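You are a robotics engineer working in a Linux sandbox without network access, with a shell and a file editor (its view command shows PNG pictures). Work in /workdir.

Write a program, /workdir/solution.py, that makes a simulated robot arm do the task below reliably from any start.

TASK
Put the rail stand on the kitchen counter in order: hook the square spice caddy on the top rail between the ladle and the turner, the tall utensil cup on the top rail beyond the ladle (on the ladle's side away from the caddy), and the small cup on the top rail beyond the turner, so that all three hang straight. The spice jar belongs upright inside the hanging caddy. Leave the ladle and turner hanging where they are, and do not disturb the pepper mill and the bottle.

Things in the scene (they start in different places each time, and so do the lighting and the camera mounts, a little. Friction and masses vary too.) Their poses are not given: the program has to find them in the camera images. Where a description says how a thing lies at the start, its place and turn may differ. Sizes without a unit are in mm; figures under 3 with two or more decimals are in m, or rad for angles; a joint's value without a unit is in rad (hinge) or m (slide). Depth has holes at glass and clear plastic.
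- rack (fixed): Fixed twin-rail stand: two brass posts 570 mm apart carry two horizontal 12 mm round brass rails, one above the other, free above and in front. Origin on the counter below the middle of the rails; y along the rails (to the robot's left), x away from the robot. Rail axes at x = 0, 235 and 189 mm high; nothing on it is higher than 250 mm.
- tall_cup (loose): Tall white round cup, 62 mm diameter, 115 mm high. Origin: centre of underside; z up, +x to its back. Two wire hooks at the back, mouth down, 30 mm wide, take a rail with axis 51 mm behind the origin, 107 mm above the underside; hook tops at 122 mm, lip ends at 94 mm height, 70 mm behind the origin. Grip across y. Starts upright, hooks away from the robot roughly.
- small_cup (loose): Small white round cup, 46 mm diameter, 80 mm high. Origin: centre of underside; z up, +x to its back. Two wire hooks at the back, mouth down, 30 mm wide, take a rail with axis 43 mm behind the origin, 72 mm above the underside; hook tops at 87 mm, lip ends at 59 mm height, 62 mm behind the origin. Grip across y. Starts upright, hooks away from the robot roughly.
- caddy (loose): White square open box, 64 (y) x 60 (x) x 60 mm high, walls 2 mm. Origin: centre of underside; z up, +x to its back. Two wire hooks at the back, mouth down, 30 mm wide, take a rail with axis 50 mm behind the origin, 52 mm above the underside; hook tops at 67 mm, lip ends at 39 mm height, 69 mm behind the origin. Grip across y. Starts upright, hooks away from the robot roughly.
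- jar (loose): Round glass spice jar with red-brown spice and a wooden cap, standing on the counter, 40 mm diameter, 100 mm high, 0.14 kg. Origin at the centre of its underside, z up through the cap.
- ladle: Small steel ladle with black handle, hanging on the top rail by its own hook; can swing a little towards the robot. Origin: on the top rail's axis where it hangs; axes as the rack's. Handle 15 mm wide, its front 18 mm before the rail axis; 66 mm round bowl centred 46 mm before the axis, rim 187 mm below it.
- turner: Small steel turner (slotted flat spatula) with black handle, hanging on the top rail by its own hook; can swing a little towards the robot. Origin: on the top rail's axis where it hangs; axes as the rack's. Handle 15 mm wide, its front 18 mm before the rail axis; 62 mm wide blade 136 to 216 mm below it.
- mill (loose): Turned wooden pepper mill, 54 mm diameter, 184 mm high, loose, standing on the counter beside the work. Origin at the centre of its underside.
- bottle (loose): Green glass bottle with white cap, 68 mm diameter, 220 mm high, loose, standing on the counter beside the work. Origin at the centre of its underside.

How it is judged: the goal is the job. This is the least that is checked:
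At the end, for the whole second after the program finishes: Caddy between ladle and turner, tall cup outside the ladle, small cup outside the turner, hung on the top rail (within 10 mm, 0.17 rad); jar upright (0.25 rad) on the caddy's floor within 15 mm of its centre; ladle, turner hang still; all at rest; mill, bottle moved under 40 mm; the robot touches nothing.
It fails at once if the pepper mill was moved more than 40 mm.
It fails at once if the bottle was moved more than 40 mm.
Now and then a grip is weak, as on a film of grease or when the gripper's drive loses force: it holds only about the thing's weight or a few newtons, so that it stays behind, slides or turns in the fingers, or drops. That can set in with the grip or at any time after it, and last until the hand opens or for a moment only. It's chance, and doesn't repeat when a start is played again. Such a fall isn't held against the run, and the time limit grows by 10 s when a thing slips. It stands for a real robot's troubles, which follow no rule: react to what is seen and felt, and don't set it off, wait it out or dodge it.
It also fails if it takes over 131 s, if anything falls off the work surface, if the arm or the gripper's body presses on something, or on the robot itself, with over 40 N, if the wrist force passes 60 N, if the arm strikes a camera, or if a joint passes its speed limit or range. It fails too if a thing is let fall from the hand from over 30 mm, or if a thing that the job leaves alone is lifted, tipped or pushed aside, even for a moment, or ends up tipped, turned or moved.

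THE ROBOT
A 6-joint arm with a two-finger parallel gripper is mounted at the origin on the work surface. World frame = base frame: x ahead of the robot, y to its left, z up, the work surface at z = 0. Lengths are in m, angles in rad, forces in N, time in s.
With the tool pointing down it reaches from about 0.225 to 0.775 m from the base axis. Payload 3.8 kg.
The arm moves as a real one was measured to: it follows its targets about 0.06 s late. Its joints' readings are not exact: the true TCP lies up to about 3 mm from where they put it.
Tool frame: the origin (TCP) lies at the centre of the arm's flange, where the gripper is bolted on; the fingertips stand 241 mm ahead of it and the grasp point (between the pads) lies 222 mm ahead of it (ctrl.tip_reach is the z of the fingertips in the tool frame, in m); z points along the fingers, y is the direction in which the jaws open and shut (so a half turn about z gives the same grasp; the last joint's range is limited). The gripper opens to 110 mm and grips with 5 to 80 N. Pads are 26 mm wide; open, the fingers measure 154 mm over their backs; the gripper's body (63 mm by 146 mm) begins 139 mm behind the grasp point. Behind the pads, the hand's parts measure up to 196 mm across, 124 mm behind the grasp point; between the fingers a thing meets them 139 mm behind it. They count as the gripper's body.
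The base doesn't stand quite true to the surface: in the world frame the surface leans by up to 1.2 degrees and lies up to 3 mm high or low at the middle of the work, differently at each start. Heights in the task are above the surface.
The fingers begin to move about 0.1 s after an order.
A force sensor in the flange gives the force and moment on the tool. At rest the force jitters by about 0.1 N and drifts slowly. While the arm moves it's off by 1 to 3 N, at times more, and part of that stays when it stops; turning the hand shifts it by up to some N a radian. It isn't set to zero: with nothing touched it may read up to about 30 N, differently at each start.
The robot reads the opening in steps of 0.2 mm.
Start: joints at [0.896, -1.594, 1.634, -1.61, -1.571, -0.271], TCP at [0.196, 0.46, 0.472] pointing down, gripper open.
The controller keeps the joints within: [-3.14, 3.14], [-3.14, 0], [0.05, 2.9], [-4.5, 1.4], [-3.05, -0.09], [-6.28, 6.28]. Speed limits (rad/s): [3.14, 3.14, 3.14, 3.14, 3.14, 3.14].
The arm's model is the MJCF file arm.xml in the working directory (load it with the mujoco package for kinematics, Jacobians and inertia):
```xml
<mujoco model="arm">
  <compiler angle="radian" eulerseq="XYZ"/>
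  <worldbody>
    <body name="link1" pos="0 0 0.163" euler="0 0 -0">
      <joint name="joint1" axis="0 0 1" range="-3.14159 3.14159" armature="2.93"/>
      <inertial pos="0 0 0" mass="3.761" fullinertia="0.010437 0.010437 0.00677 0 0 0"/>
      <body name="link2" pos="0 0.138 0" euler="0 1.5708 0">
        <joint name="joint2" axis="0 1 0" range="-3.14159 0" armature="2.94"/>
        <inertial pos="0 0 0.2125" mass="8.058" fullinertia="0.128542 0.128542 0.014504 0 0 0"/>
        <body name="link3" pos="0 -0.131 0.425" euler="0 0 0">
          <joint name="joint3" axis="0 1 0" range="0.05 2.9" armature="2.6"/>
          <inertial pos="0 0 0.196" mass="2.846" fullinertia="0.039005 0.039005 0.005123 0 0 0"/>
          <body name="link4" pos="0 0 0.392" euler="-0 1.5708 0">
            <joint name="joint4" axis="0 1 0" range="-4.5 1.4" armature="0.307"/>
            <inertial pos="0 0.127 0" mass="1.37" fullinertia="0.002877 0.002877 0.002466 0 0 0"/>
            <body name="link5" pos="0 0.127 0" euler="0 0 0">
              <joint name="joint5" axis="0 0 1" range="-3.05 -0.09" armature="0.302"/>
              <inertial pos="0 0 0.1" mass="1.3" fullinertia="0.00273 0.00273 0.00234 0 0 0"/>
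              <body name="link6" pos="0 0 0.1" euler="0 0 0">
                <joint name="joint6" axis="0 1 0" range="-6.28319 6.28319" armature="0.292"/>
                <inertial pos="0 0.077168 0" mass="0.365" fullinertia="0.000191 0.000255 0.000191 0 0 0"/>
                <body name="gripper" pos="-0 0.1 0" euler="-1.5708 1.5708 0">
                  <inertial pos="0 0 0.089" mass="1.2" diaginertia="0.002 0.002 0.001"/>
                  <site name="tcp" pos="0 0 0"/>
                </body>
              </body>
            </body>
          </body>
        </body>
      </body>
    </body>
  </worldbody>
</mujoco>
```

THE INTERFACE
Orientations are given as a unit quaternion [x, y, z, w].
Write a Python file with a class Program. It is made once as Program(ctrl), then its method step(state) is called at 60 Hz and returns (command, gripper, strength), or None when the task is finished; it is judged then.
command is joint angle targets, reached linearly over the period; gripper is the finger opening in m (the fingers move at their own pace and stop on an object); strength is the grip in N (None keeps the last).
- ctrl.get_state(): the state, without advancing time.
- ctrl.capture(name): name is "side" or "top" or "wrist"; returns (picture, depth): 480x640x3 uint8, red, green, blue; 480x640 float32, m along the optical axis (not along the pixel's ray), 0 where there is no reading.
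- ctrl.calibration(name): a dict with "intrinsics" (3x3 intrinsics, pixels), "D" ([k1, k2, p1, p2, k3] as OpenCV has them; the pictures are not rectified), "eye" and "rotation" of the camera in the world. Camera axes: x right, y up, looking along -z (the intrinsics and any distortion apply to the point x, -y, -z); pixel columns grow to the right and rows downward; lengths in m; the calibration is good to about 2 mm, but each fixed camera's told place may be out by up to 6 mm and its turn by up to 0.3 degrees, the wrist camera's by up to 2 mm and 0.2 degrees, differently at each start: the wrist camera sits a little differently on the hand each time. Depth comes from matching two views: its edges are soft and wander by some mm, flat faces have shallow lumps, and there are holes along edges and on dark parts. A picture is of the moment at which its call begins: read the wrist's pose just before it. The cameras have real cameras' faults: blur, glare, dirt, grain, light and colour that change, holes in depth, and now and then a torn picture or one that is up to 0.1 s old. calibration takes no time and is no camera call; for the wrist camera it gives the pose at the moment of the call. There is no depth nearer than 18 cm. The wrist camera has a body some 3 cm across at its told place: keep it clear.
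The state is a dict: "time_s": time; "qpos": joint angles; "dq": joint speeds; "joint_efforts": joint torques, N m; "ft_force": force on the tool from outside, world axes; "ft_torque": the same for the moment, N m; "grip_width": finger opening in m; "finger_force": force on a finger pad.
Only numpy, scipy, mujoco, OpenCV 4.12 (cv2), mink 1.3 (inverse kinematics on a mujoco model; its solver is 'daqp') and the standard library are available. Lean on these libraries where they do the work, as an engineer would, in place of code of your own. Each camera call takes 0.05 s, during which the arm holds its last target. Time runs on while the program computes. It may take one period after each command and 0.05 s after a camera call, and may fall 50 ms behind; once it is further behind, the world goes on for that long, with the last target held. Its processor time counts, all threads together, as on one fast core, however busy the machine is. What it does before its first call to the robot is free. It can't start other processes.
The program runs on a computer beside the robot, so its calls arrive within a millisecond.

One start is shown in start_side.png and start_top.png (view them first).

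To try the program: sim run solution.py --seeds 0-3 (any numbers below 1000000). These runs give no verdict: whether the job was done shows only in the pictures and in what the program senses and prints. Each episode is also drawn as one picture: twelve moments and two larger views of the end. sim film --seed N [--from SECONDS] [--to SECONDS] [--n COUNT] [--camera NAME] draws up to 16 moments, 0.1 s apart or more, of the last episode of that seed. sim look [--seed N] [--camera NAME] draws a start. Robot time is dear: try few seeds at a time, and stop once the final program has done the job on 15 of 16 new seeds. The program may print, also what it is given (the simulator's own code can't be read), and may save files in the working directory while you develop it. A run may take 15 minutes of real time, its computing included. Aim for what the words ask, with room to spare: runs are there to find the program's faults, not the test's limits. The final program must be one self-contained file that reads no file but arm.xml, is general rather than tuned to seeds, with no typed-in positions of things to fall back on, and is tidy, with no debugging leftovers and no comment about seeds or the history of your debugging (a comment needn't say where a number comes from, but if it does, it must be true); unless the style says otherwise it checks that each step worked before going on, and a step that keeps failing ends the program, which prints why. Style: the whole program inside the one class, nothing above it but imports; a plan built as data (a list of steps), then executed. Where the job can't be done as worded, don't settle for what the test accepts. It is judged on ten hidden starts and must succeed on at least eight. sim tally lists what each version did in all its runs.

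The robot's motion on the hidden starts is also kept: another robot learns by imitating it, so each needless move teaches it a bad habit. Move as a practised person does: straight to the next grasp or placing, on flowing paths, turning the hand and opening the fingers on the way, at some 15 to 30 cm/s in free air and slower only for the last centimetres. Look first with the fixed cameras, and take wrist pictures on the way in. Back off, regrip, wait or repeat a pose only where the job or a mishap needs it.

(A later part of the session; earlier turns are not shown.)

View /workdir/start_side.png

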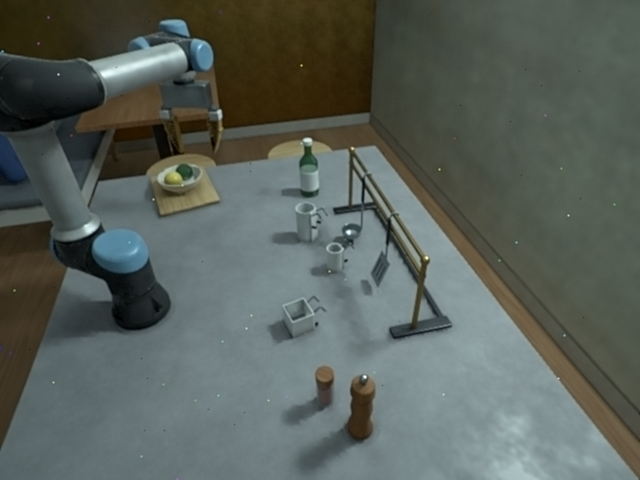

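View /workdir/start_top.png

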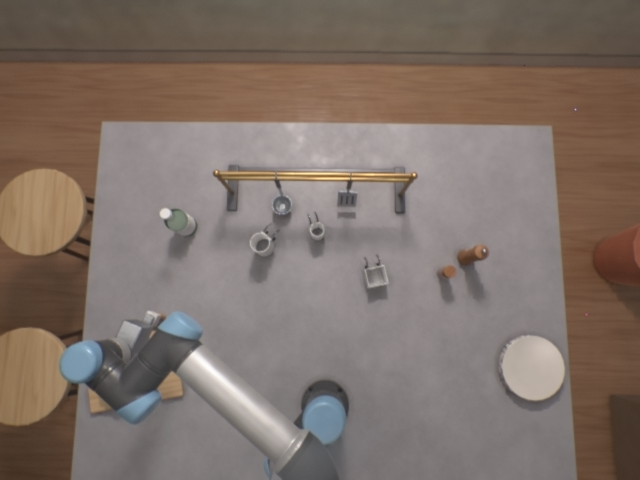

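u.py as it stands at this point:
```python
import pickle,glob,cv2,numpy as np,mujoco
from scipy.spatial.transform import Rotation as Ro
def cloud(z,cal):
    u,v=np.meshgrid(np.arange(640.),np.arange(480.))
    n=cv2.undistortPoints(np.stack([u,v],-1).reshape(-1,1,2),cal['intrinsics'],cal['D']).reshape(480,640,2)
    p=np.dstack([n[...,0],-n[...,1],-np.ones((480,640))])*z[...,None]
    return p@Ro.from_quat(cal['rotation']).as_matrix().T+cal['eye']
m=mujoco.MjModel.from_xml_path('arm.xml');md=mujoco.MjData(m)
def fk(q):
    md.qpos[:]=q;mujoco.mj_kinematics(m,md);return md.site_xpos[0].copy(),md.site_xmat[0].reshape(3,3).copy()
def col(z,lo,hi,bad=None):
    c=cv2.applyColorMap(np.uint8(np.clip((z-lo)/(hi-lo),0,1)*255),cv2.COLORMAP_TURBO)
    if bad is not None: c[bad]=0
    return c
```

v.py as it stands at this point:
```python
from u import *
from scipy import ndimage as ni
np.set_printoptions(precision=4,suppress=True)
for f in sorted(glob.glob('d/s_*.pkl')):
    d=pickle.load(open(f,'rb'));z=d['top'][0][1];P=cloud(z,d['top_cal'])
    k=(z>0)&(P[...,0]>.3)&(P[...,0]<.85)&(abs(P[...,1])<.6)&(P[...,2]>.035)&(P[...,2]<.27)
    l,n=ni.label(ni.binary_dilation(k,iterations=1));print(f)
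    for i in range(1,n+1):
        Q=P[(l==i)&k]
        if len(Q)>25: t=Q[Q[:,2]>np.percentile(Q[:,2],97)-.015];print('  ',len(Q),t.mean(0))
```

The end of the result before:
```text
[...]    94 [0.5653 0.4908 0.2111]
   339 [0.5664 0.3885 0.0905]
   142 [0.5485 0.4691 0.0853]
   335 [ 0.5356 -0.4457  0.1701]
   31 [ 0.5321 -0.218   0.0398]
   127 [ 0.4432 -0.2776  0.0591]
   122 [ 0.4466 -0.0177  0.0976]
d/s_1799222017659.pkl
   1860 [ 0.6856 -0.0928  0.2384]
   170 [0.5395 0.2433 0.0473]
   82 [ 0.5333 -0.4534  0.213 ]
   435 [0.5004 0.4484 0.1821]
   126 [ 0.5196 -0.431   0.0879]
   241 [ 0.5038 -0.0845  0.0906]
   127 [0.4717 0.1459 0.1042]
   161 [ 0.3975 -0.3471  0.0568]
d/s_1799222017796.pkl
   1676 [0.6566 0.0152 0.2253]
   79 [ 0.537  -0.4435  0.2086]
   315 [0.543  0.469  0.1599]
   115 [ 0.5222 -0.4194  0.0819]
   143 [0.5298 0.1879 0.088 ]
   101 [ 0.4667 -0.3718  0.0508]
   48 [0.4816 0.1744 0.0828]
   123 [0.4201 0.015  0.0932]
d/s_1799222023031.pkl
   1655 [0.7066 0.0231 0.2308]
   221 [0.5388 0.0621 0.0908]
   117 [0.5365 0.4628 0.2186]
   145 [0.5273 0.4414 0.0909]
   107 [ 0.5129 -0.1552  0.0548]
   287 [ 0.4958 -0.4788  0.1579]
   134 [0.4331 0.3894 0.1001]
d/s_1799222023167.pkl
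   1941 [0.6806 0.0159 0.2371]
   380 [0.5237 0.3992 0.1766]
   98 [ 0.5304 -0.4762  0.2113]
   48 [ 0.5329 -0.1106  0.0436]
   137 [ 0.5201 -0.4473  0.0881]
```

```bash
cd /workdir; cat > e1.py <<'E'
import numpy as np, pickle, mujoco
from scipy.spatial.transform import Rotation as Ro
class Program:
    def __init__(s, ctrl):
        s.c=ctrl; s.m=mujoco.MjModel.from_xml_path('arm.xml'); s.d=mujoco.MjData(s.m)
        s.q=ctrl.get_state()['qpos'].copy(); s.g=s.run(); s.w=.11; s.out=[]; s.log=[]
    def ik(s,p,R,q):
        q=q.copy()
        for i in range(30):
            s.d.qpos[:]=q; mujoco.mj_kinematics(s.m,s.d); mujoco.mj_comPos(s.m,s.d)
            J=np.zeros((6,6)); mujoco.mj_jacSite(s.m,s.d,J[:3],J[3:],0)
            e=np.r_[p-R[:,2]*.222-s.d.site_xpos[0],Ro.from_matrix(R@s.d.site_xmat[0].reshape(3,3).T).as_rotvec()]
            dq=np.linalg.solve(J,e); q+=dq*min(1,.3/max(1e-9,abs(dq).max()))
        return q
    def go(s,p,yaw,T,pitch=0):
        R=Ro.from_euler('ZY',[yaw,pitch]).as_matrix()@np.diag([-1.,1,-1]); q0=s.q; q1=s.ik(np.array(p),R,q0); n=int(T*60)
        for i in range(n+15):
            u=min(1,(i+1)/n); s.q=q0+(q1-q0)*u*u*(3-2*u); yield
    def wait(s,n):
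        for i in range(n): yield
    def snap(s,*ns):
        for n in ns: s.out.append((n,s.c.get_state(),s.c.calibration(n),s.c.capture(n)))
    def run(s):
        yield from s.go([.41,.215,.26],-.9,1.5)
        yield from s.go([.41,.215,.15],-.9,1); s.snap('wrist')
        yield from s.go([.53,.024,.20],0,1.2); s.snap('wrist')
        yield from s.go([.547,-.09,.16],0.2,1); s.snap('wrist')
        yield from s.go([.42,-.133,.18],0,1); s.snap('wrist')
        yield from s.go([.64,-.06,.30],0,1.5); s.snap('wrist')
        yield from s.go([.53,.024,.20],0,1.2)
        yield from s.go([.533,.024,.095],0,1.2); s.snap('wrist'); s.w=0
        yield from s.wait(70); s.snap('wrist')
        yield from s.go([.533,.024,.42],0,1.5); s.snap('wrist')
        yield from s.go([.36,-.5,.5],0,2.5,0); s.snap('side')
        yield from s.go([.36,-.5,.55],-1.57,2,0); s.snap('side')
        pickle.dump((s.out,s.log),open('/workdir/d/e1.pkl','wb'))
    def step(s, st):
        s.log.append(st)
        try: next(s.g)
        except StopIteration: return None
        return s.q,s.w,25
E
sim run e1.py --seeds 0; cat > v.py <<'E'
from u import *
o,log=pickle.load(open('d/e1.pkl','rb'))
r=[]
for n,st,cal,(im,z) in o:
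    P=cloud(z,cal); lo,hi=(-.01,.13) if len(r)<4 or len(r) in(5,6) else (.15,.26) if len(r)==4 else (.3,.6)
    r.append(np.vstack([im[:,:,::-1],col(P[...,2],lo,hi,z==0)]))
cv2.imwrite('d/a.png',np.vstack([np.hstack(r[:3]),np.hstack(r[3:6])]))
cv2.imwrite('d/b.png',np.hstack(r[6:8]))
cv2.imwrite('d/c.png',cv2.resize(np.hstack([r[8][:480],r[9][:480]]),None,fx=1.5,fy=1.5))
for s in log[::6]:
    if 10<s['time_s']<16: print(round(s['time_s'],2),s['grip_width'],round(s['finger_force'],1),s['ft_force'].round(2),s['ft_torque'].round(3))
E
python v.py; ls pics
```

View /workdir/d/a.png

View /workdir/d/b.png

View /workdir/d/c.png

```text
seed 0: ran (21.32 s)
  peaks (forces smoothed over 0.04 s; joint_speed as a share of its limit): {'wrist_N': 3.35, 'joint_speed': 0.51}
seed 0 drawn, picture: /workdir/pics/film_9_0.png
1 run
10.05 0.11004 0.0 [ 9.92 -2.21 -7.85] [ 0.009 -0.284  0.109]
10.15 0.11004 0.0 [10.19 -2.62 -8.06] [ 0.013 -0.258  0.109]
10.25 0.11004 0.0 [10.25 -3.84 -7.18] [-0.057 -0.374  0.106]
10.35 0.11004 0.0 [10.68 -4.05 -7.37] [-0.068 -0.384  0.11 ]
10.45 0.11004 0.0 [10.5  -3.63 -7.24] [-0.049 -0.371  0.107]
10.55 0.11004 0.0 [10.55 -3.4  -6.16] [-0.047 -0.359  0.113]
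10.65 0.11004 0.0 [10.81 -3.82 -6.  ] [-0.054 -0.39   0.11 ]
10.75 0.11004 0.0 [ 9.86 -4.04 -6.26] [-0.055 -0.378  0.101]
10.85 0.11004 0.0 [ 9.99 -3.78 -7.36] [-0.04  -0.376  0.098]
10.95 0.11004 0.0 [11.38 -3.87 -7.09] [-0.062 -0.407  0.111]
11.05 0.11004 0.0 [11.44 -3.24 -6.99] [-0.055 -0.385  0.118]
11.15 0.11004 0.0 [10.01 -3.38 -7.93] [-0.066 -0.386  0.107]
11.25 0.11004 0.0 [10.39 -3.17 -7.03] [-0.052 -0.396  0.105]
11.35 0.11004 0.0 [ 9.92 -3.23 -7.24] [-0.039 -0.366  0.115]
11.45 0.11004 0.0 [10.37 -3.73 -8.18] [-0.049 -0.389  0.096]
11.55 0.11004 0.0 [10.54 -3.07 -7.65] [-0.054 -0.377  0.098]
11.65 0.11004 0.0 [10.23 -3.2  -7.01] [-0.066 -0.356  0.099]
11.75 0.11004 0.0 [10.6  -3.78 -6.85] [-0.064 -0.372  0.097]
11.85 0.11004 0.0 [10.4  -3.56 -6.91] [-0.055 -0.383  0.11 ]
12.0 0.11004 0.0 [10.57 -3.39 -6.9 ] [-0.067 -0.386  0.125]
12.1 0.084 0.0 [10.51 -3.67 -7.22] [-0.056 -0.37   0.104]
12.2 0.05502 23.7 [10.88 -3.61 -6.66] [-0.034 -0.413  0.108]
12.3 0.05502 23.7 [10.34 -3.34 -7.19] [-0.031 -0.37   0.115]
12.4 0.05502 23.7 [10.41 -3.41 -6.84] [-0.042 -0.368  0.122]
12.5 0.05502 23.7 [10.71 -3.55 -6.82] [-0.04  -0.383  0.11 ]
12.6 0.05502 23.7 [10.86 -3.59 -6.94] [-0.025 -0.363  0.108]
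12.7 0.05502 23.7 [10.68 -3.3  -7.12] [-0.031 -0.373  0.112]
12.8 0.05502 23.7 [10.5  -3.29 -6.87] [-0.027 -0.363  0.105]
12.9 0.05502 23.7 [10.58 -3.21 -6.84] [-0.018 -0.382  0.103]
13.0 0.05502 23.7 [10.59 -3.48 -7.19] [-0.02  -0.378  0.108]
13.15 0.05502 23.7 [10.79 -3.52 -7.43] [-0.028 -0.393  0.102]
13.25 0.05502 23.6 [  9.45  -3.24 -11.13] [-0.009 -0.269  0.106]
13.35 0.05502 23.6 [ 10.72  -3.35 -10.44] [-0.027 -0.324  0.105]
13.45 0.05502 23.6 [ 9.84 -2.51 -9.39] [-0.038 -0.365  0.097]
13.55 0.05502 23.6 [  9.94  -2.92 -10.55] [-0.033 -0.397  0.091]
13.65 0.05502 23.6 [  9.75  -3.27 -10.9 ] [-0.053 -0.431  0.115]
13.75 0.05502 23.7 [10.46 -2.9  -9.83] [-0.044 -0.489  0.105]
13.85 0.05502 23.7 [10.08 -3.2  -9.08] [-0.055 -0.473  0.109]
13.95 0.05502 23.7 [ 9.37 -3.63 -8.72] [-0.063 -0.48   0.098]
14.05 0.05502 23.7 [10.29 -2.64 -9.28] [-0.043 -0.47   0.101]
14.15 0.05502 23.7 [10.46 -2.15 -9.16] [-0.046 -0.46   0.093]
14.25 0.05502 23.6 [11.13 -3.43 -9.15] [-0.027 -0.435  0.106]
14.35 0.05502 23.6 [10.82 -3.05 -8.77] [-0.011 -0.401  0.116]
14.45 0.05502 23.6 [ 9.91 -3.15 -8.83] [-0.038 -0.337  0.12 ]
14.55 0.05502 23.6 [10.02 -3.4  -8.64] [-0.026 -0.293  0.095]
14.65 0.05502 23.6 [10.03 -3.39 -8.82] [-0.013 -0.324  0.101]
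14.75 0.05502 23.6 [10.44 -3.45 -9.94] [-0.036 -0.413  0.115]
14.85 0.05502 23.6 [10.64 -3.54 -9.74] [-0.04  -0.414  0.113]
15.0 0.05502 23.6 [  9.99  -2.6  -10.31] [ 0.129 -0.338  0.093]
15.1 0.05502 23.6 [ 9.95 -1.57 -9.28] [ 0.142 -0.351  0.108]
15.2 0.05502 23.6 [10.16 -2.87 -9.58] [ 0.11  -0.361  0.104]
15.3 0.05502 23.6 [ 9.83 -2.64 -9.99] [ 0.096 -0.369  0.095]
15.4 0.05502 23.6 [10.37 -2.68 -9.19] [ 0.095 -0.397  0.106]
15.5 0.05502 23.6 [10.8  -3.02 -9.08] [ 0.097 -0.41   0.098]
15.6 0.05502 23.6 [11.04 -3.34 -9.03] [ 0.062 -0.436  0.101]
15.7 0.05502 23.7 [10.56 -2.55 -8.94] [ 0.056 -0.451  0.104]
15.8 0.05502 23.7 [11.08 -2.29 -9.36] [ 0.023 -0.485  0.108]
15.9 0.05502 23.7 [11.49 -2.71 -9.78] [ 0.013 -0.484  0.094]
film_9_0.png
```

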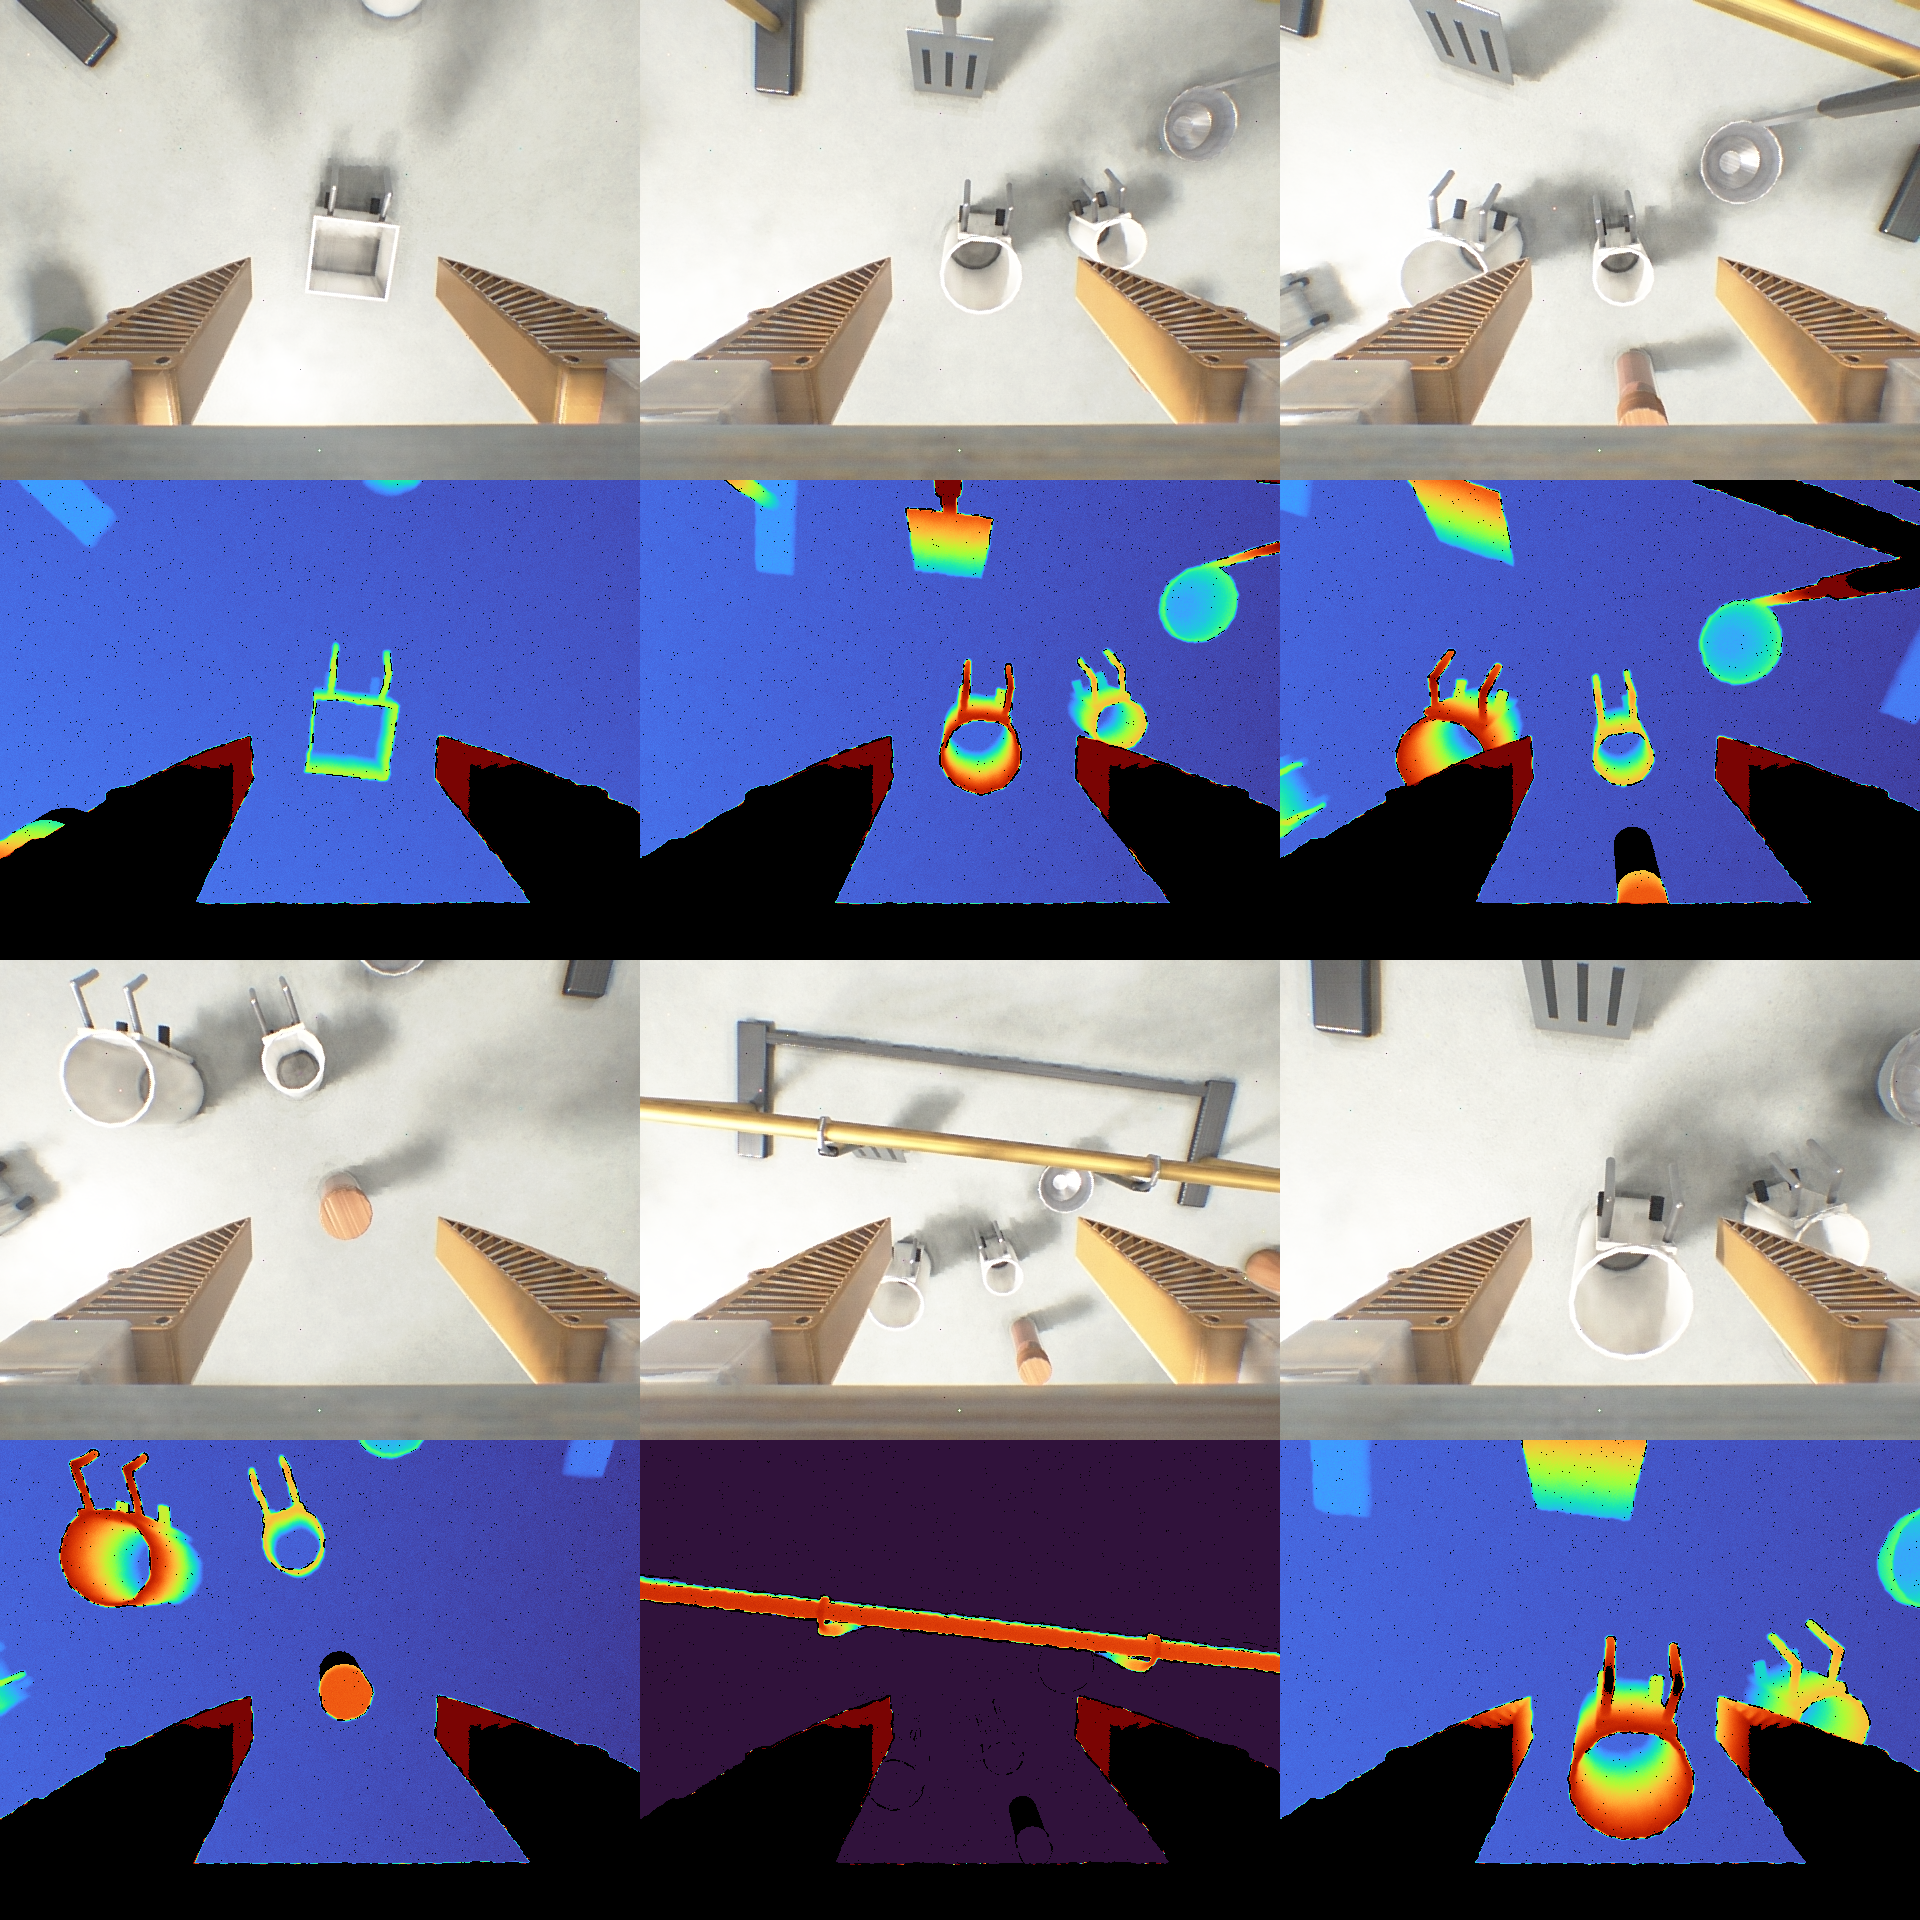

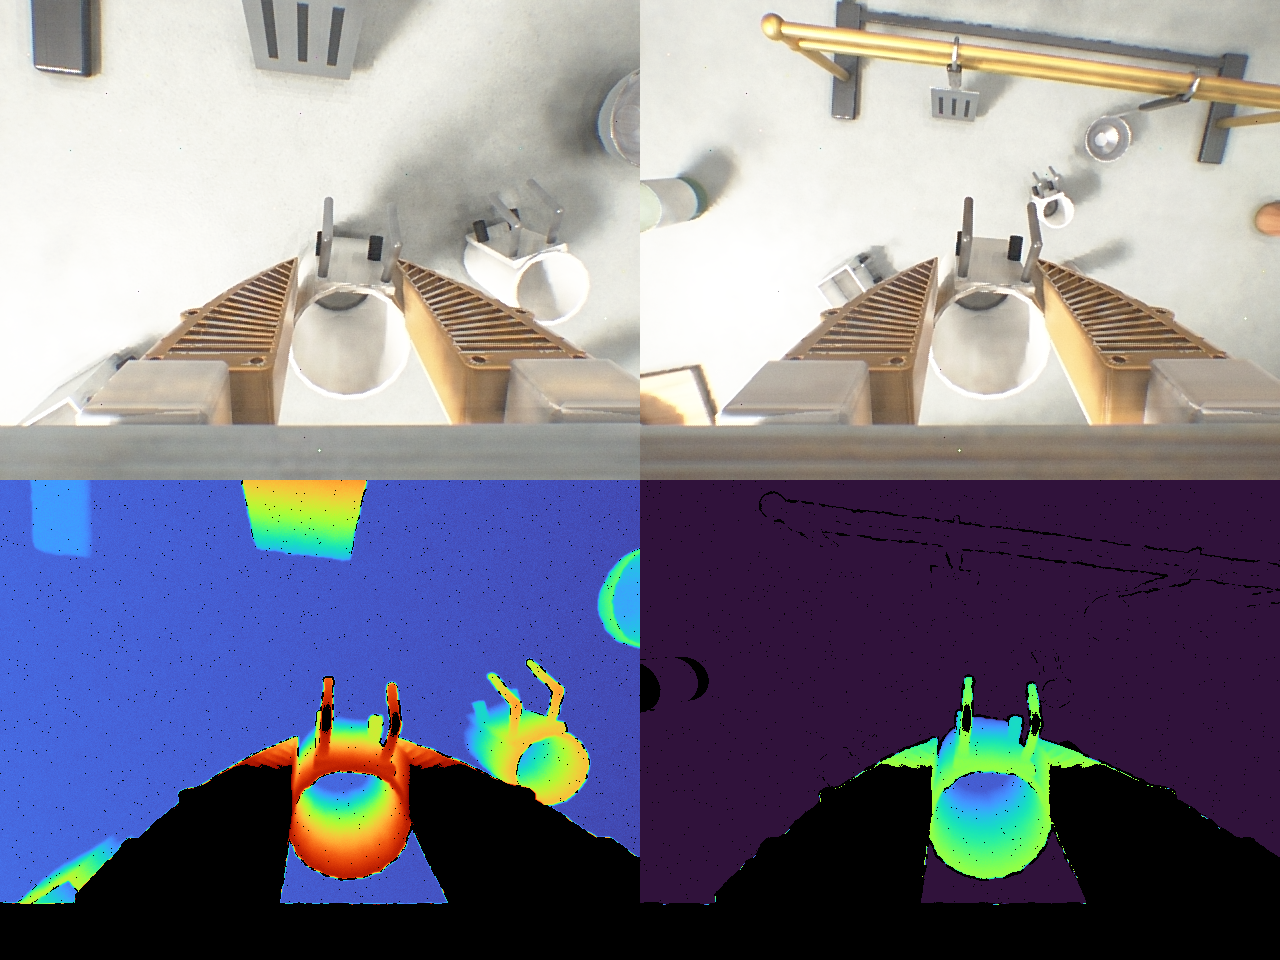

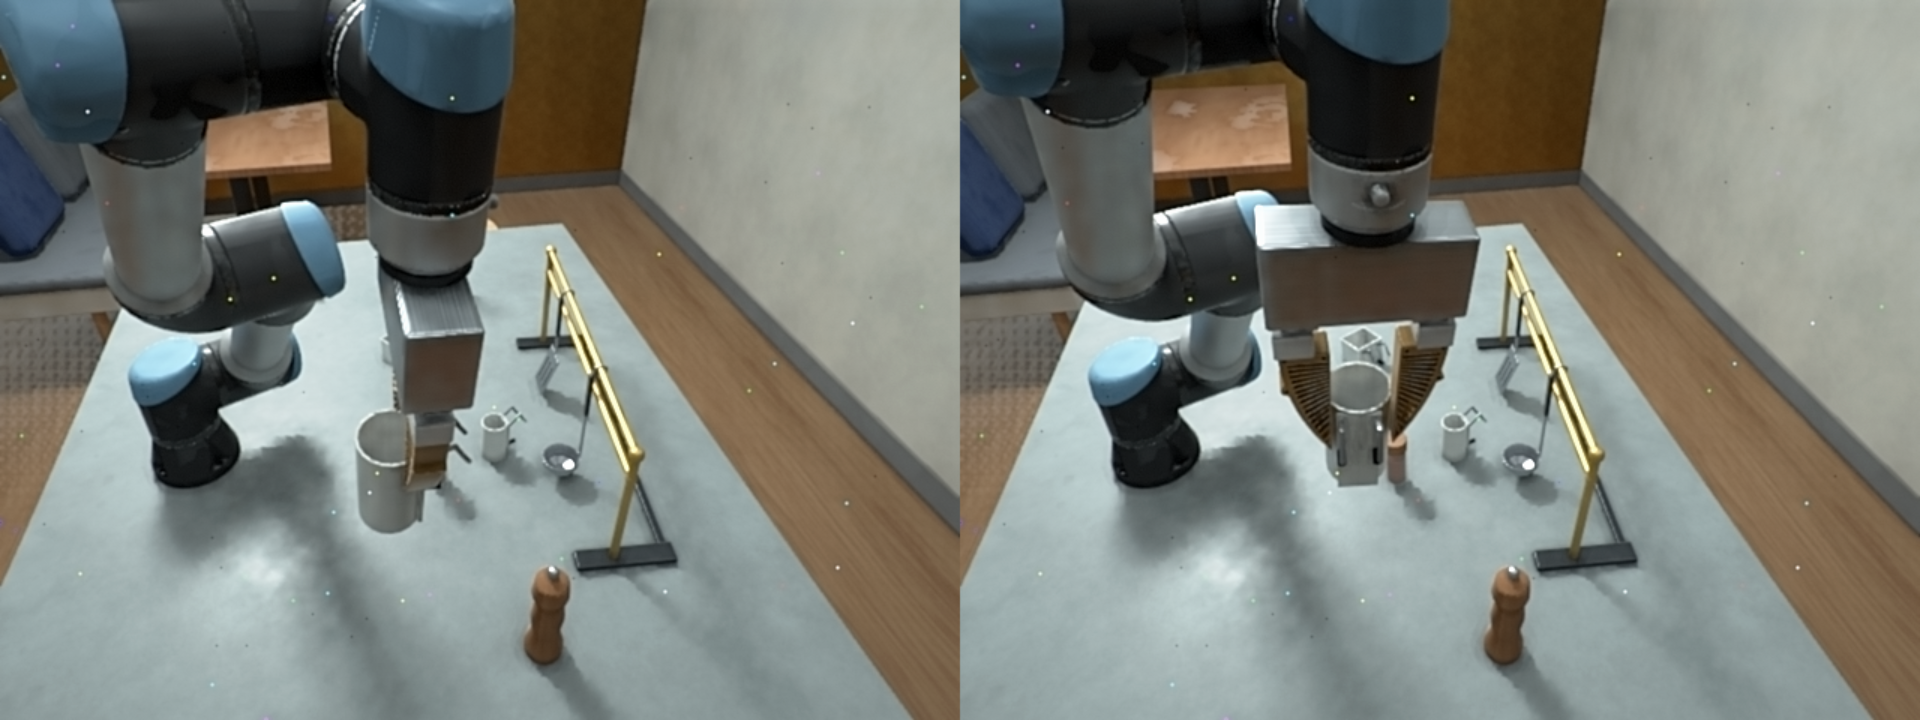

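```bash
cd /workdir; cat >> u.py <<'E'
def plot(Q,a,b,ra,rb,s=4,c=None):
    W,H=int((ra[1]-ra[0])*s),int((rb[1]-rb[0])*s); im=np.full((H,W,3),255,np.uint8)
    for g in range(ra[0],ra[1],10): x=int((g-ra[0])*s);cv2.line(im,(x,0),(x,H),(220,220,220));cv2.putText(im,str(g),(x,H-3),0,.33,(0,0,0))
    for g in range(rb[0],rb[1],10): y=int((rb[1]-g)*s);cv2.line(im,(0,y),(W,y),(220,220,220));cv2.putText(im,str(g),(0,y),0,.33,(0,0,0))
    for Q,c in Q:
        x=((Q[:,a]*1e3-ra[0])*s).astype(int);y=((rb[1]-Q[:,b]*1e3)*s).astype(int);k=(x>=0)&(x<W)&(y>=0)&(y<H);im[y[k],x[k]]=c
    return im
E
cat > v.py <<'E'
from u import *
from scipy.optimize import least_squares as ls
o,log=pickle.load(open('d/e1.pkl','rb'))
def cl(i):
    n,st,cal,(im,z)=o[i];P=cloud(z,cal);g=cv2.morphologyEx(z,cv2.MORPH_GRADIENT,np.ones((3,3)));P=P[(z>0)&(g<.02)]
    Q=P[(abs(P[:,2])<.015)]
    for t in(.004,.002,.002):
        A=np.c_[Q[:,:2],np.ones(len(Q))];c=np.linalg.lstsq(A,Q[:,2],rcond=None)[0];Q=Q[abs(A@c-Q[:,2])<t]
    print(c,c@[.5,0,1],(A@c).size)
    n=np.array([-c[0],-c[1],1]);n/=np.linalg.norm(n);R=Ro.align_vectors([n],[[0,0,1]])[0].as_matrix()
    return (P-[0,0,c[2]])@R
rows=[]
for ids,c0,r,H in (([0],(.405,.225),0,.06),([1,2,3,5],(.51,.022),.031,.115),([2,1,3,5],(.53,-.092),.023,.08)):
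    Ps=[cl(i) for i in ids];P=Ps[0]
    Q=P[(np.hypot(*(P[:,:2]-c0).T)<(r+.012 if r else .05))&(abs(P[:,2]-H)<.006)]
    if r: c=ls(lambda c:np.hypot(*(Q[:,:2]-c).T)-r+.001,c0,loss='cauchy',f_scale=.001).x
    else: c=np.array(cv2.minAreaRect(Q[:,:2].astype('f4'))[0])
    d=np.hypot(*(P[:,:2]-c).T);K=P[(d>(r+.012 if r else .047))&(d<r+.041+(0 if r else .033))&(P[:,2]>H-.025)&(P[:,2]<H+.012)&(P[:,0]>c[0])]-np.r_[c,0]
    yaw=np.arctan2(K[:,1].mean(),K[:,0].mean());print(c,yaw)
    if not r:
        def f(x):
            L=(Q[:,:2]-x[:2])@Ro.from_euler('z',x[2]).as_matrix()[:2,:2];return np.maximum(abs(L[:,0])-.029,abs(L[:,1])-.031)
        x=ls(f,[*c,yaw],loss='cauchy',f_scale=.001).x;c,yaw=x[:2],x[2]
    L=[(P-np.r_[c,0])@Ro.from_euler('z',yaw).as_matrix() for P in Ps]
    L=[(l[(abs(l[:,1])<.04)&(l[:,2]>.002)&(abs(l[:,0]-.02)<.06)],cc) for l,cc in zip(L,[(0,0,0),(255,0,0),(0,0,255),(0,140,0)])]
    rows.append(np.hstack([plot(L,0,2,(-40,80),(-10,130),4.5),plot(L,0,1,(-40,80),(-70,70),4.5),plot([(l[l[:,0]>r-.002 if r else l[:,0]>.028],c) for l,c in L],1,2,(-40,40),(-10,130),4.5)]))
cv2.imwrite('d/a.png',np.vstack(rows))
P=cl(4);Q=P[(P[:,2]>.225)&(P[:,0]>.66)];c=np.polyfit(Q[:,1],Q[:,0],1);print(c,np.percentile(Q[:,2],[10,50,90]))
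P=cl(3);Q=P[np.hypot(P[:,0]-.42,P[:,1]+.133)<.04];Q=Q[Q[:,2]>.09];print(Q.mean(0),np.ptp(Q,axis=0))
P=cl(2);Q=P[np.hypot(P[:,0]-.42,P[:,1]+.133)<.04];Q=Q[Q[:,2]>.01];print(np.percentile(Q[:,2],[1,5,50]))
E
python v.py
```

View /workdir/d/a.png

```text
[0.00153648 0.01377961 0.00238782] 0.0031560590834499064 200567
[0.40129015 0.21046433] -1.0345579135030458
[-0.00117056  0.01279937  0.00408937] 0.0035040961722241095 183777
[-0.00180947  0.01216924  0.00467878] 0.003774042030035706 168154
[-0.00173976  0.0125838   0.00448326] 0.0036133815569950696 187677
[-0.00117572  0.01283179  0.00419544] 0.0036075794994577253 173013
[0.51097223 0.02385522] -0.04355672921411242
[-0.00180947  0.01216924  0.00467878] 0.003774042030035706 168154
[-0.00117056  0.01279937  0.00408937] 0.0035040961722241095 183777
[-0.00173976  0.0125838   0.00448326] 0.0036133815569950696 187677
[-0.00117572  0.01283179  0.00419544] 0.0036075794994577253 173013
[ 0.52909267 -0.09596759] 0.37908670601894895
[-0.00109754  0.01261832  0.00416048] 0.0036117102539178626 166880
[0.11430235 0.69323072] [0.23870906 0.24080185 0.24204844]
[-0.00173976  0.0125838   0.00448326] 0.0036133815569950696 187677
[ 0.41841817 -0.13561793  0.09984185] [0.03876459 0.036415   0.01220163]
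[-0.00180947  0.01216924  0.00467878] 0.003774042030035706 168154
[0.0797163  0.08168989 0.09763262]
```

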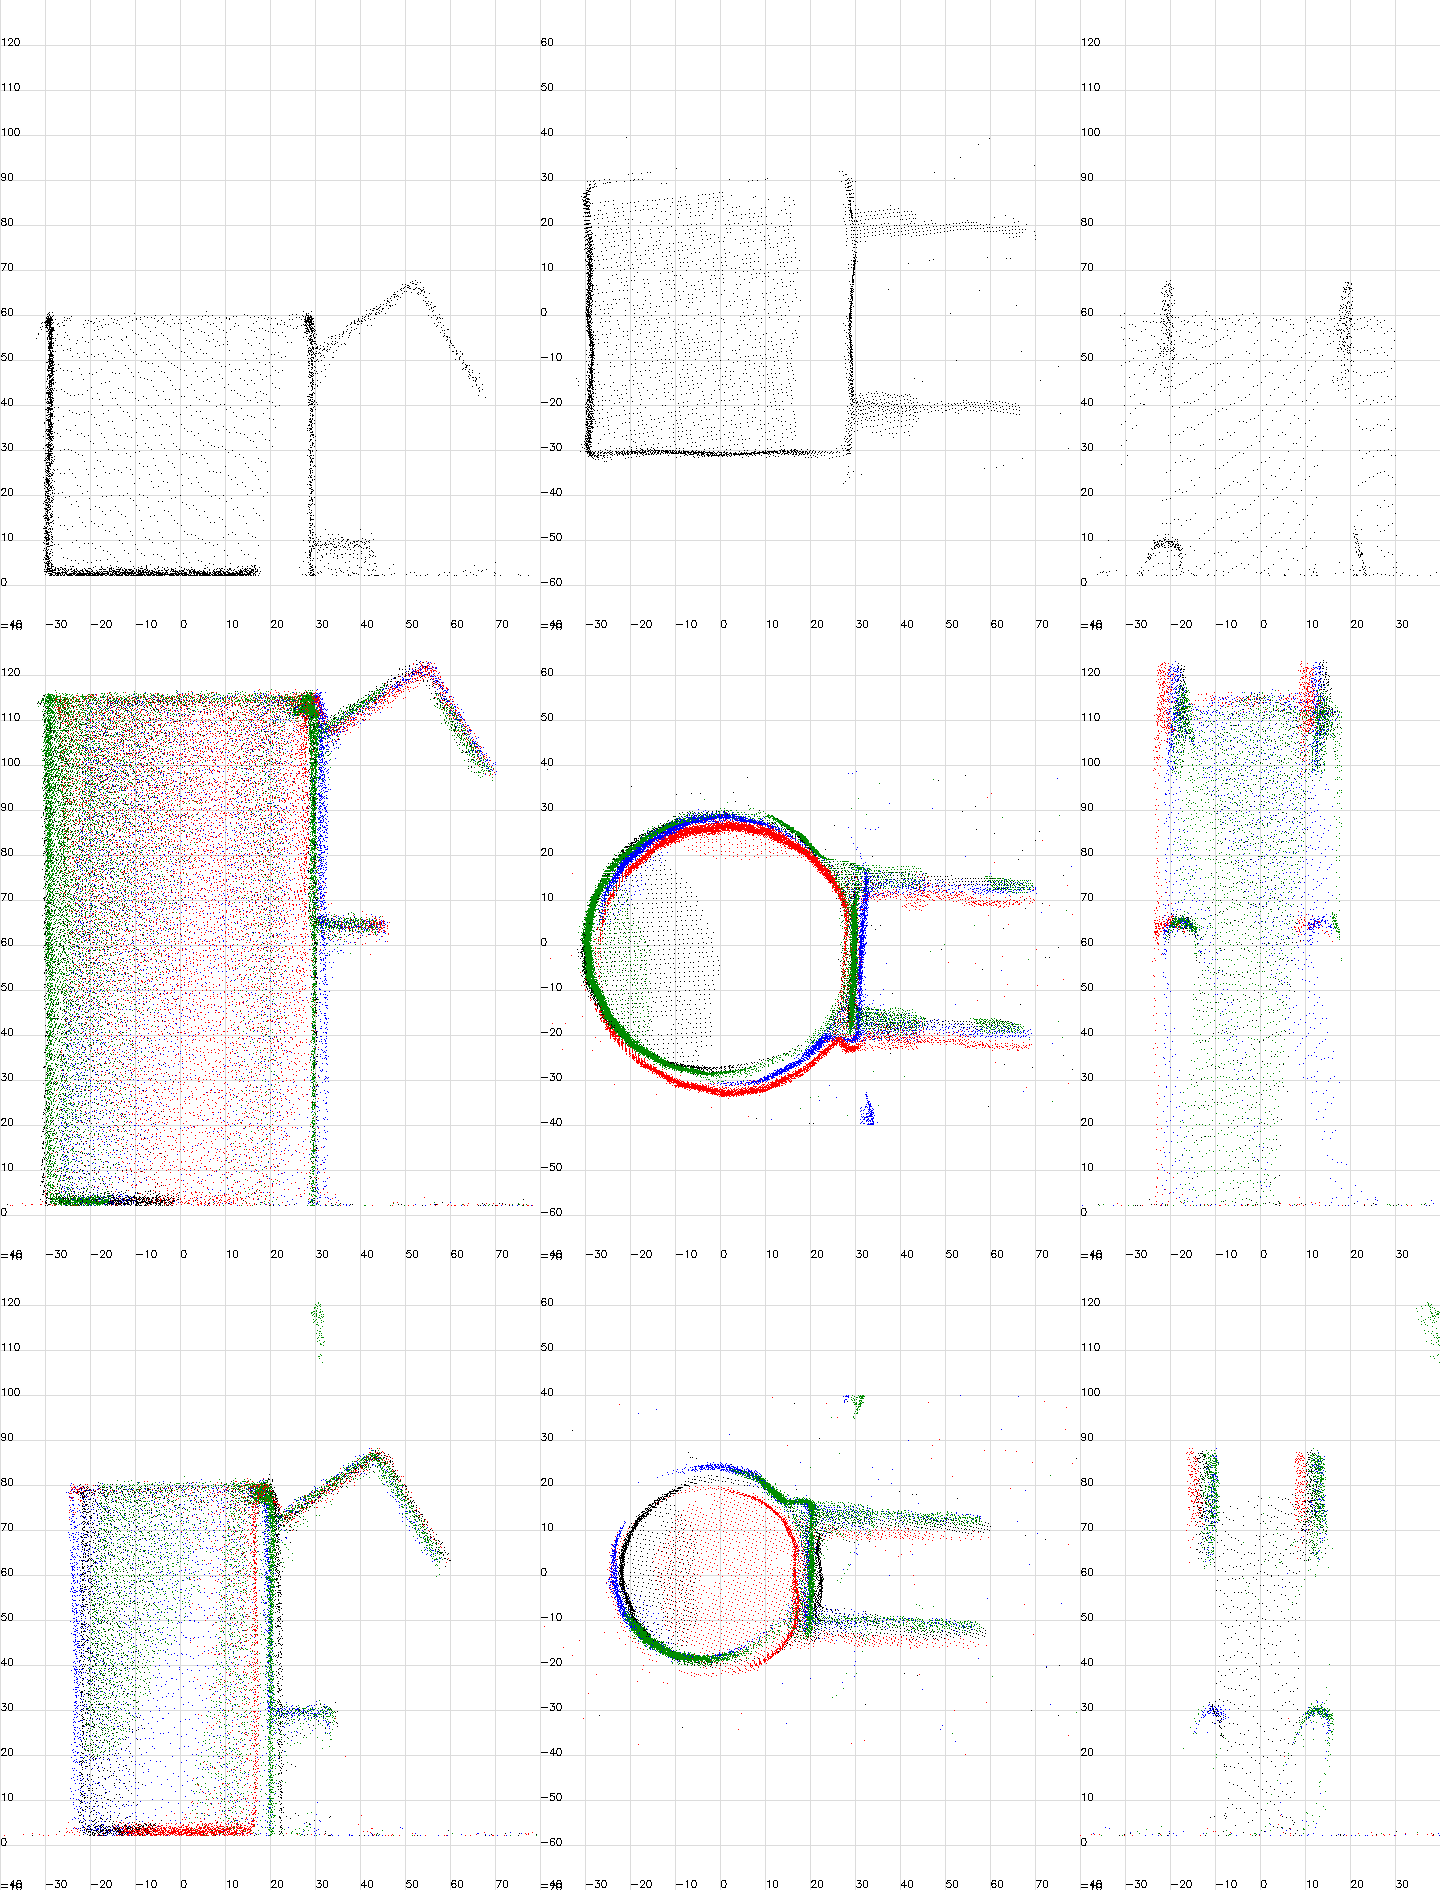

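```bash
cd /workdir; cat > v.py <<'E'
from u import *
o,log=pickle.load(open('d/e1.pkl','rb'))
def cl(z,cal,lev=True):
    P=cloud(z,cal);g=cv2.morphologyEx(z,cv2.MORPH_GRADIENT,np.ones((3,3)));P=P[(z>0)&(g<.02)]
    if not lev: return P
    Q=P[(abs(P[:,2])<.015)]
    for t in(.006,.004,.003):
        A=np.c_[Q[:,:2],np.ones(len(Q))];c=np.linalg.lstsq(A,Q[:,2],rcond=None)[0];Q=Q[abs(A@c-Q[:,2])<t]
    n=np.array([-c[0],-c[1],1]);n/=np.linalg.norm(n);R=Ro.align_vectors([n],[[0,0,1]])[0].as_matrix()
    return (P-[0,0,c[2]])@R
P=np.vstack([cl(o[i][3][1],o[i][2]) for i in (1,2,4,5,7)]);L=(P-[.6865,-.06,0])@Ro.from_euler('z',-.1138).as_matrix()
L=L[(L[:,2]>.004)&(L[:,0]>-.09)&(L[:,2]<.26)]
a=plot([(L[(L[:,1]>.03)&(L[:,1]<.2)],(0,0,255)),(L[(L[:,1]<-.03)&(L[:,1]>-.2)],(255,0,0)),(L[abs(L[:,1])>.25],(0,0,0))],0,2,(-100,80),(-10,260),2.5)
b=plot([(L,(0,0,0))],1,2,(-310,310),(-10,260),2.5)
r1=np.hstack([a,b])
d=pickle.load(open(sorted(glob.glob('d/s_*.pkl'))[1],'rb'));d0=pickle.load(open(sorted(glob.glob('d/s_*.pkl'))[0],'rb'))
B=cl(d['side'][0][1],d['side_cal'])-[.505,-.482,0];M=cl(d0['side'][0][1],d0['side_cal'])-[.513,-.466,0]
f=lambda B:B[np.hypot(B[:,0],B[:,1])<.06]
n,st,cal,(im,z)=o[9];p,R=fk(st['qpos']);H=(cl(z,cal,False)-p)@R-[0,0,.222];H=H[(abs(H[:,0])<.1)]*[1,1,-1]
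r2=np.hstack([plot([(f(B),(0,0,0))],0,2,(-60,60),(-30,240),2.5),plot([(f(M),(0,0,0))],0,2,(-60,60),(-30,240),2.5),plot([(H,(0,0,0))],1,2,(-140,140),(-30,240),2.5),plot([(H,(0,0,0))],0,2,(-140,140),(-30,240),2.5)])
cv2.imwrite('d/a.png',np.vstack([r1,r2]))
E
python v.py
```

View /workdir/d/a.png

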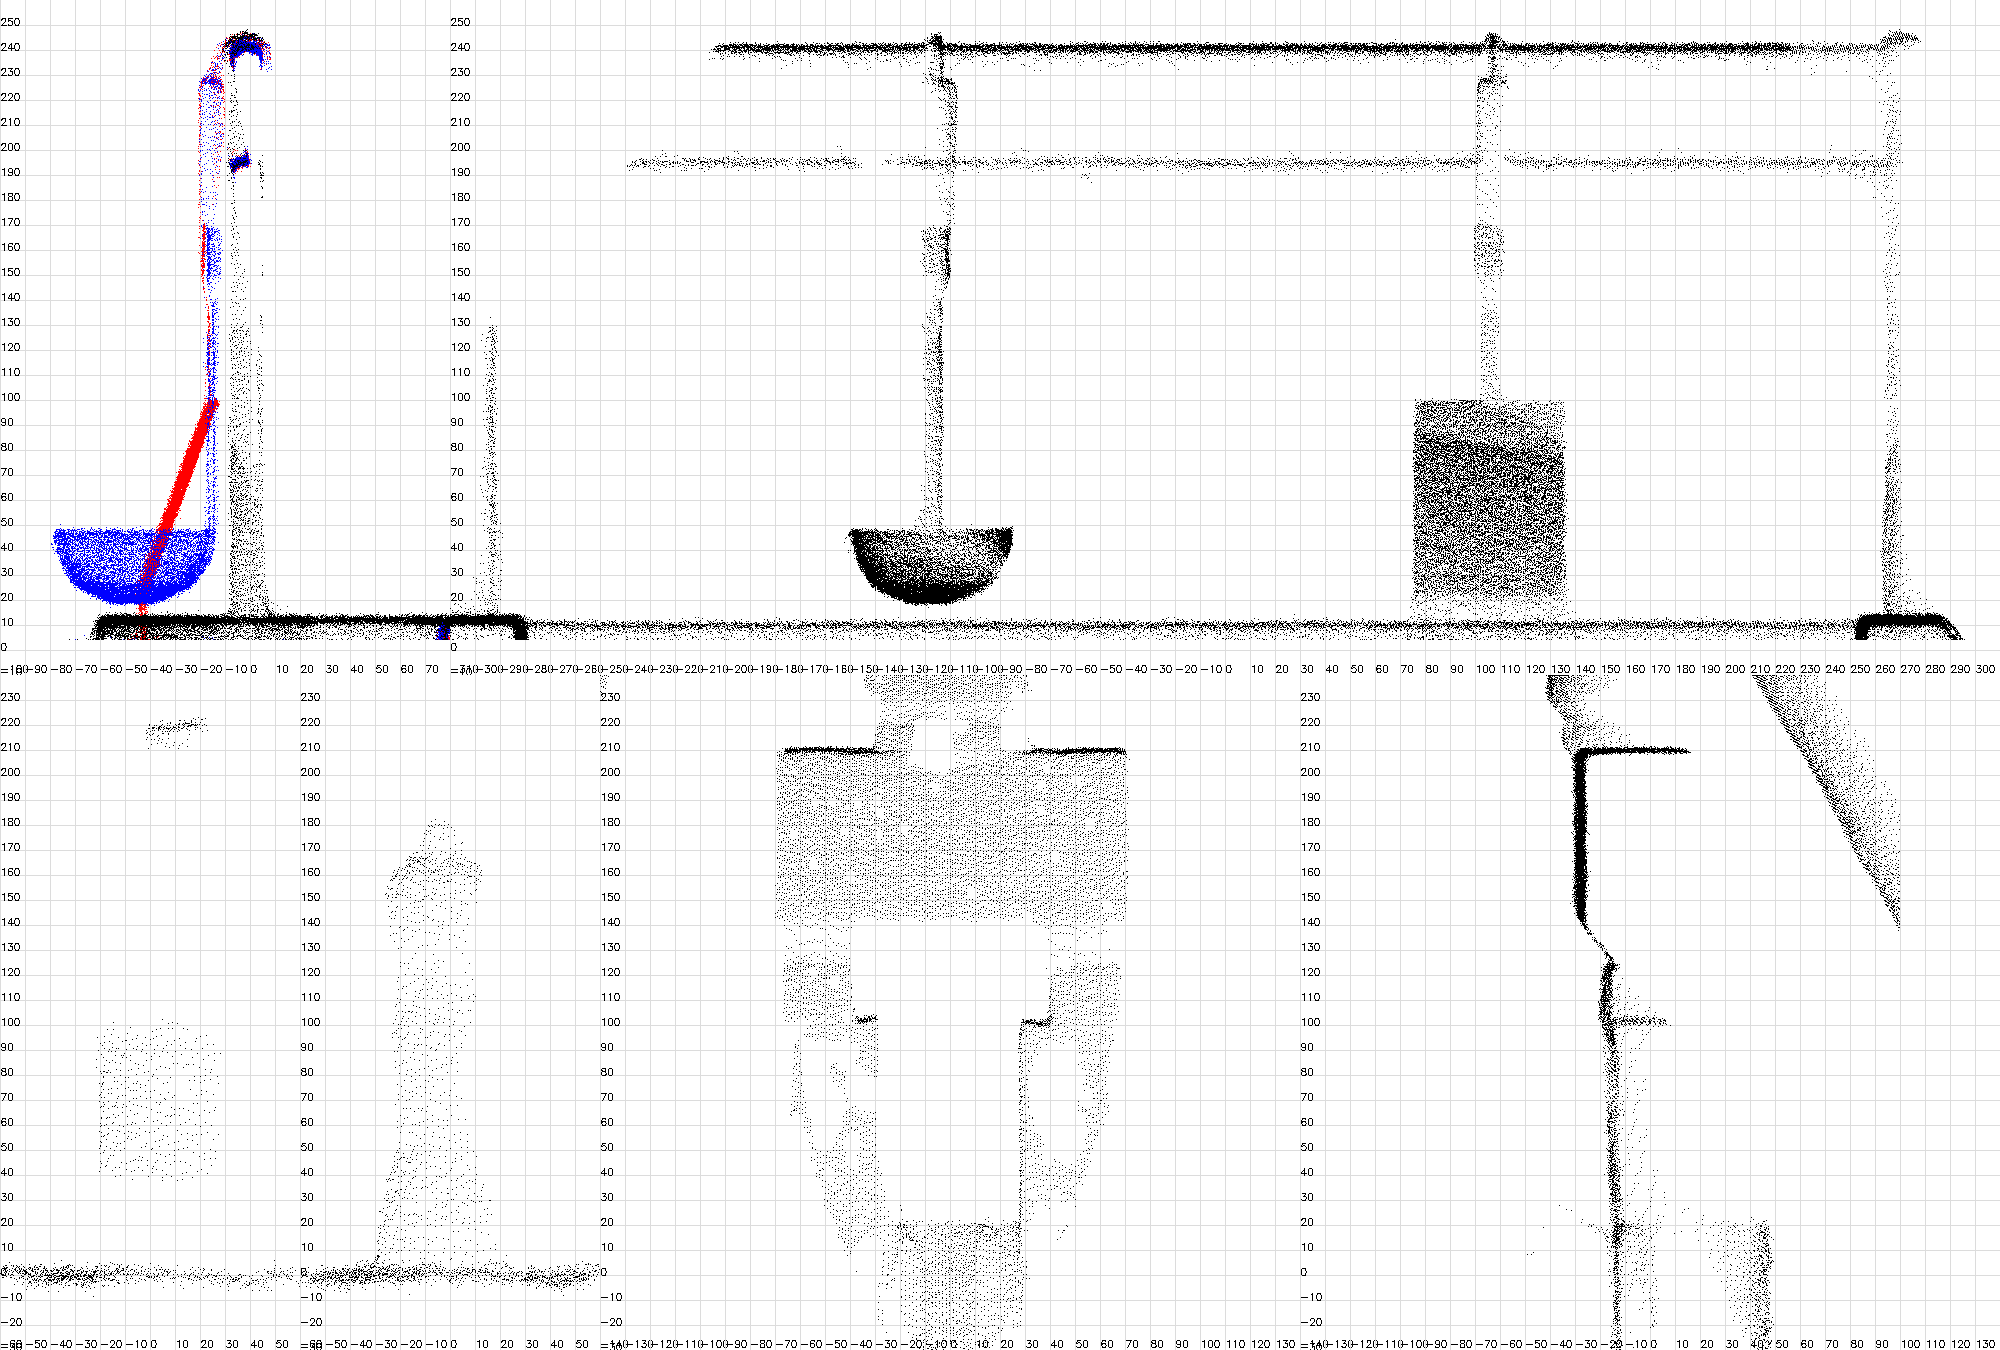

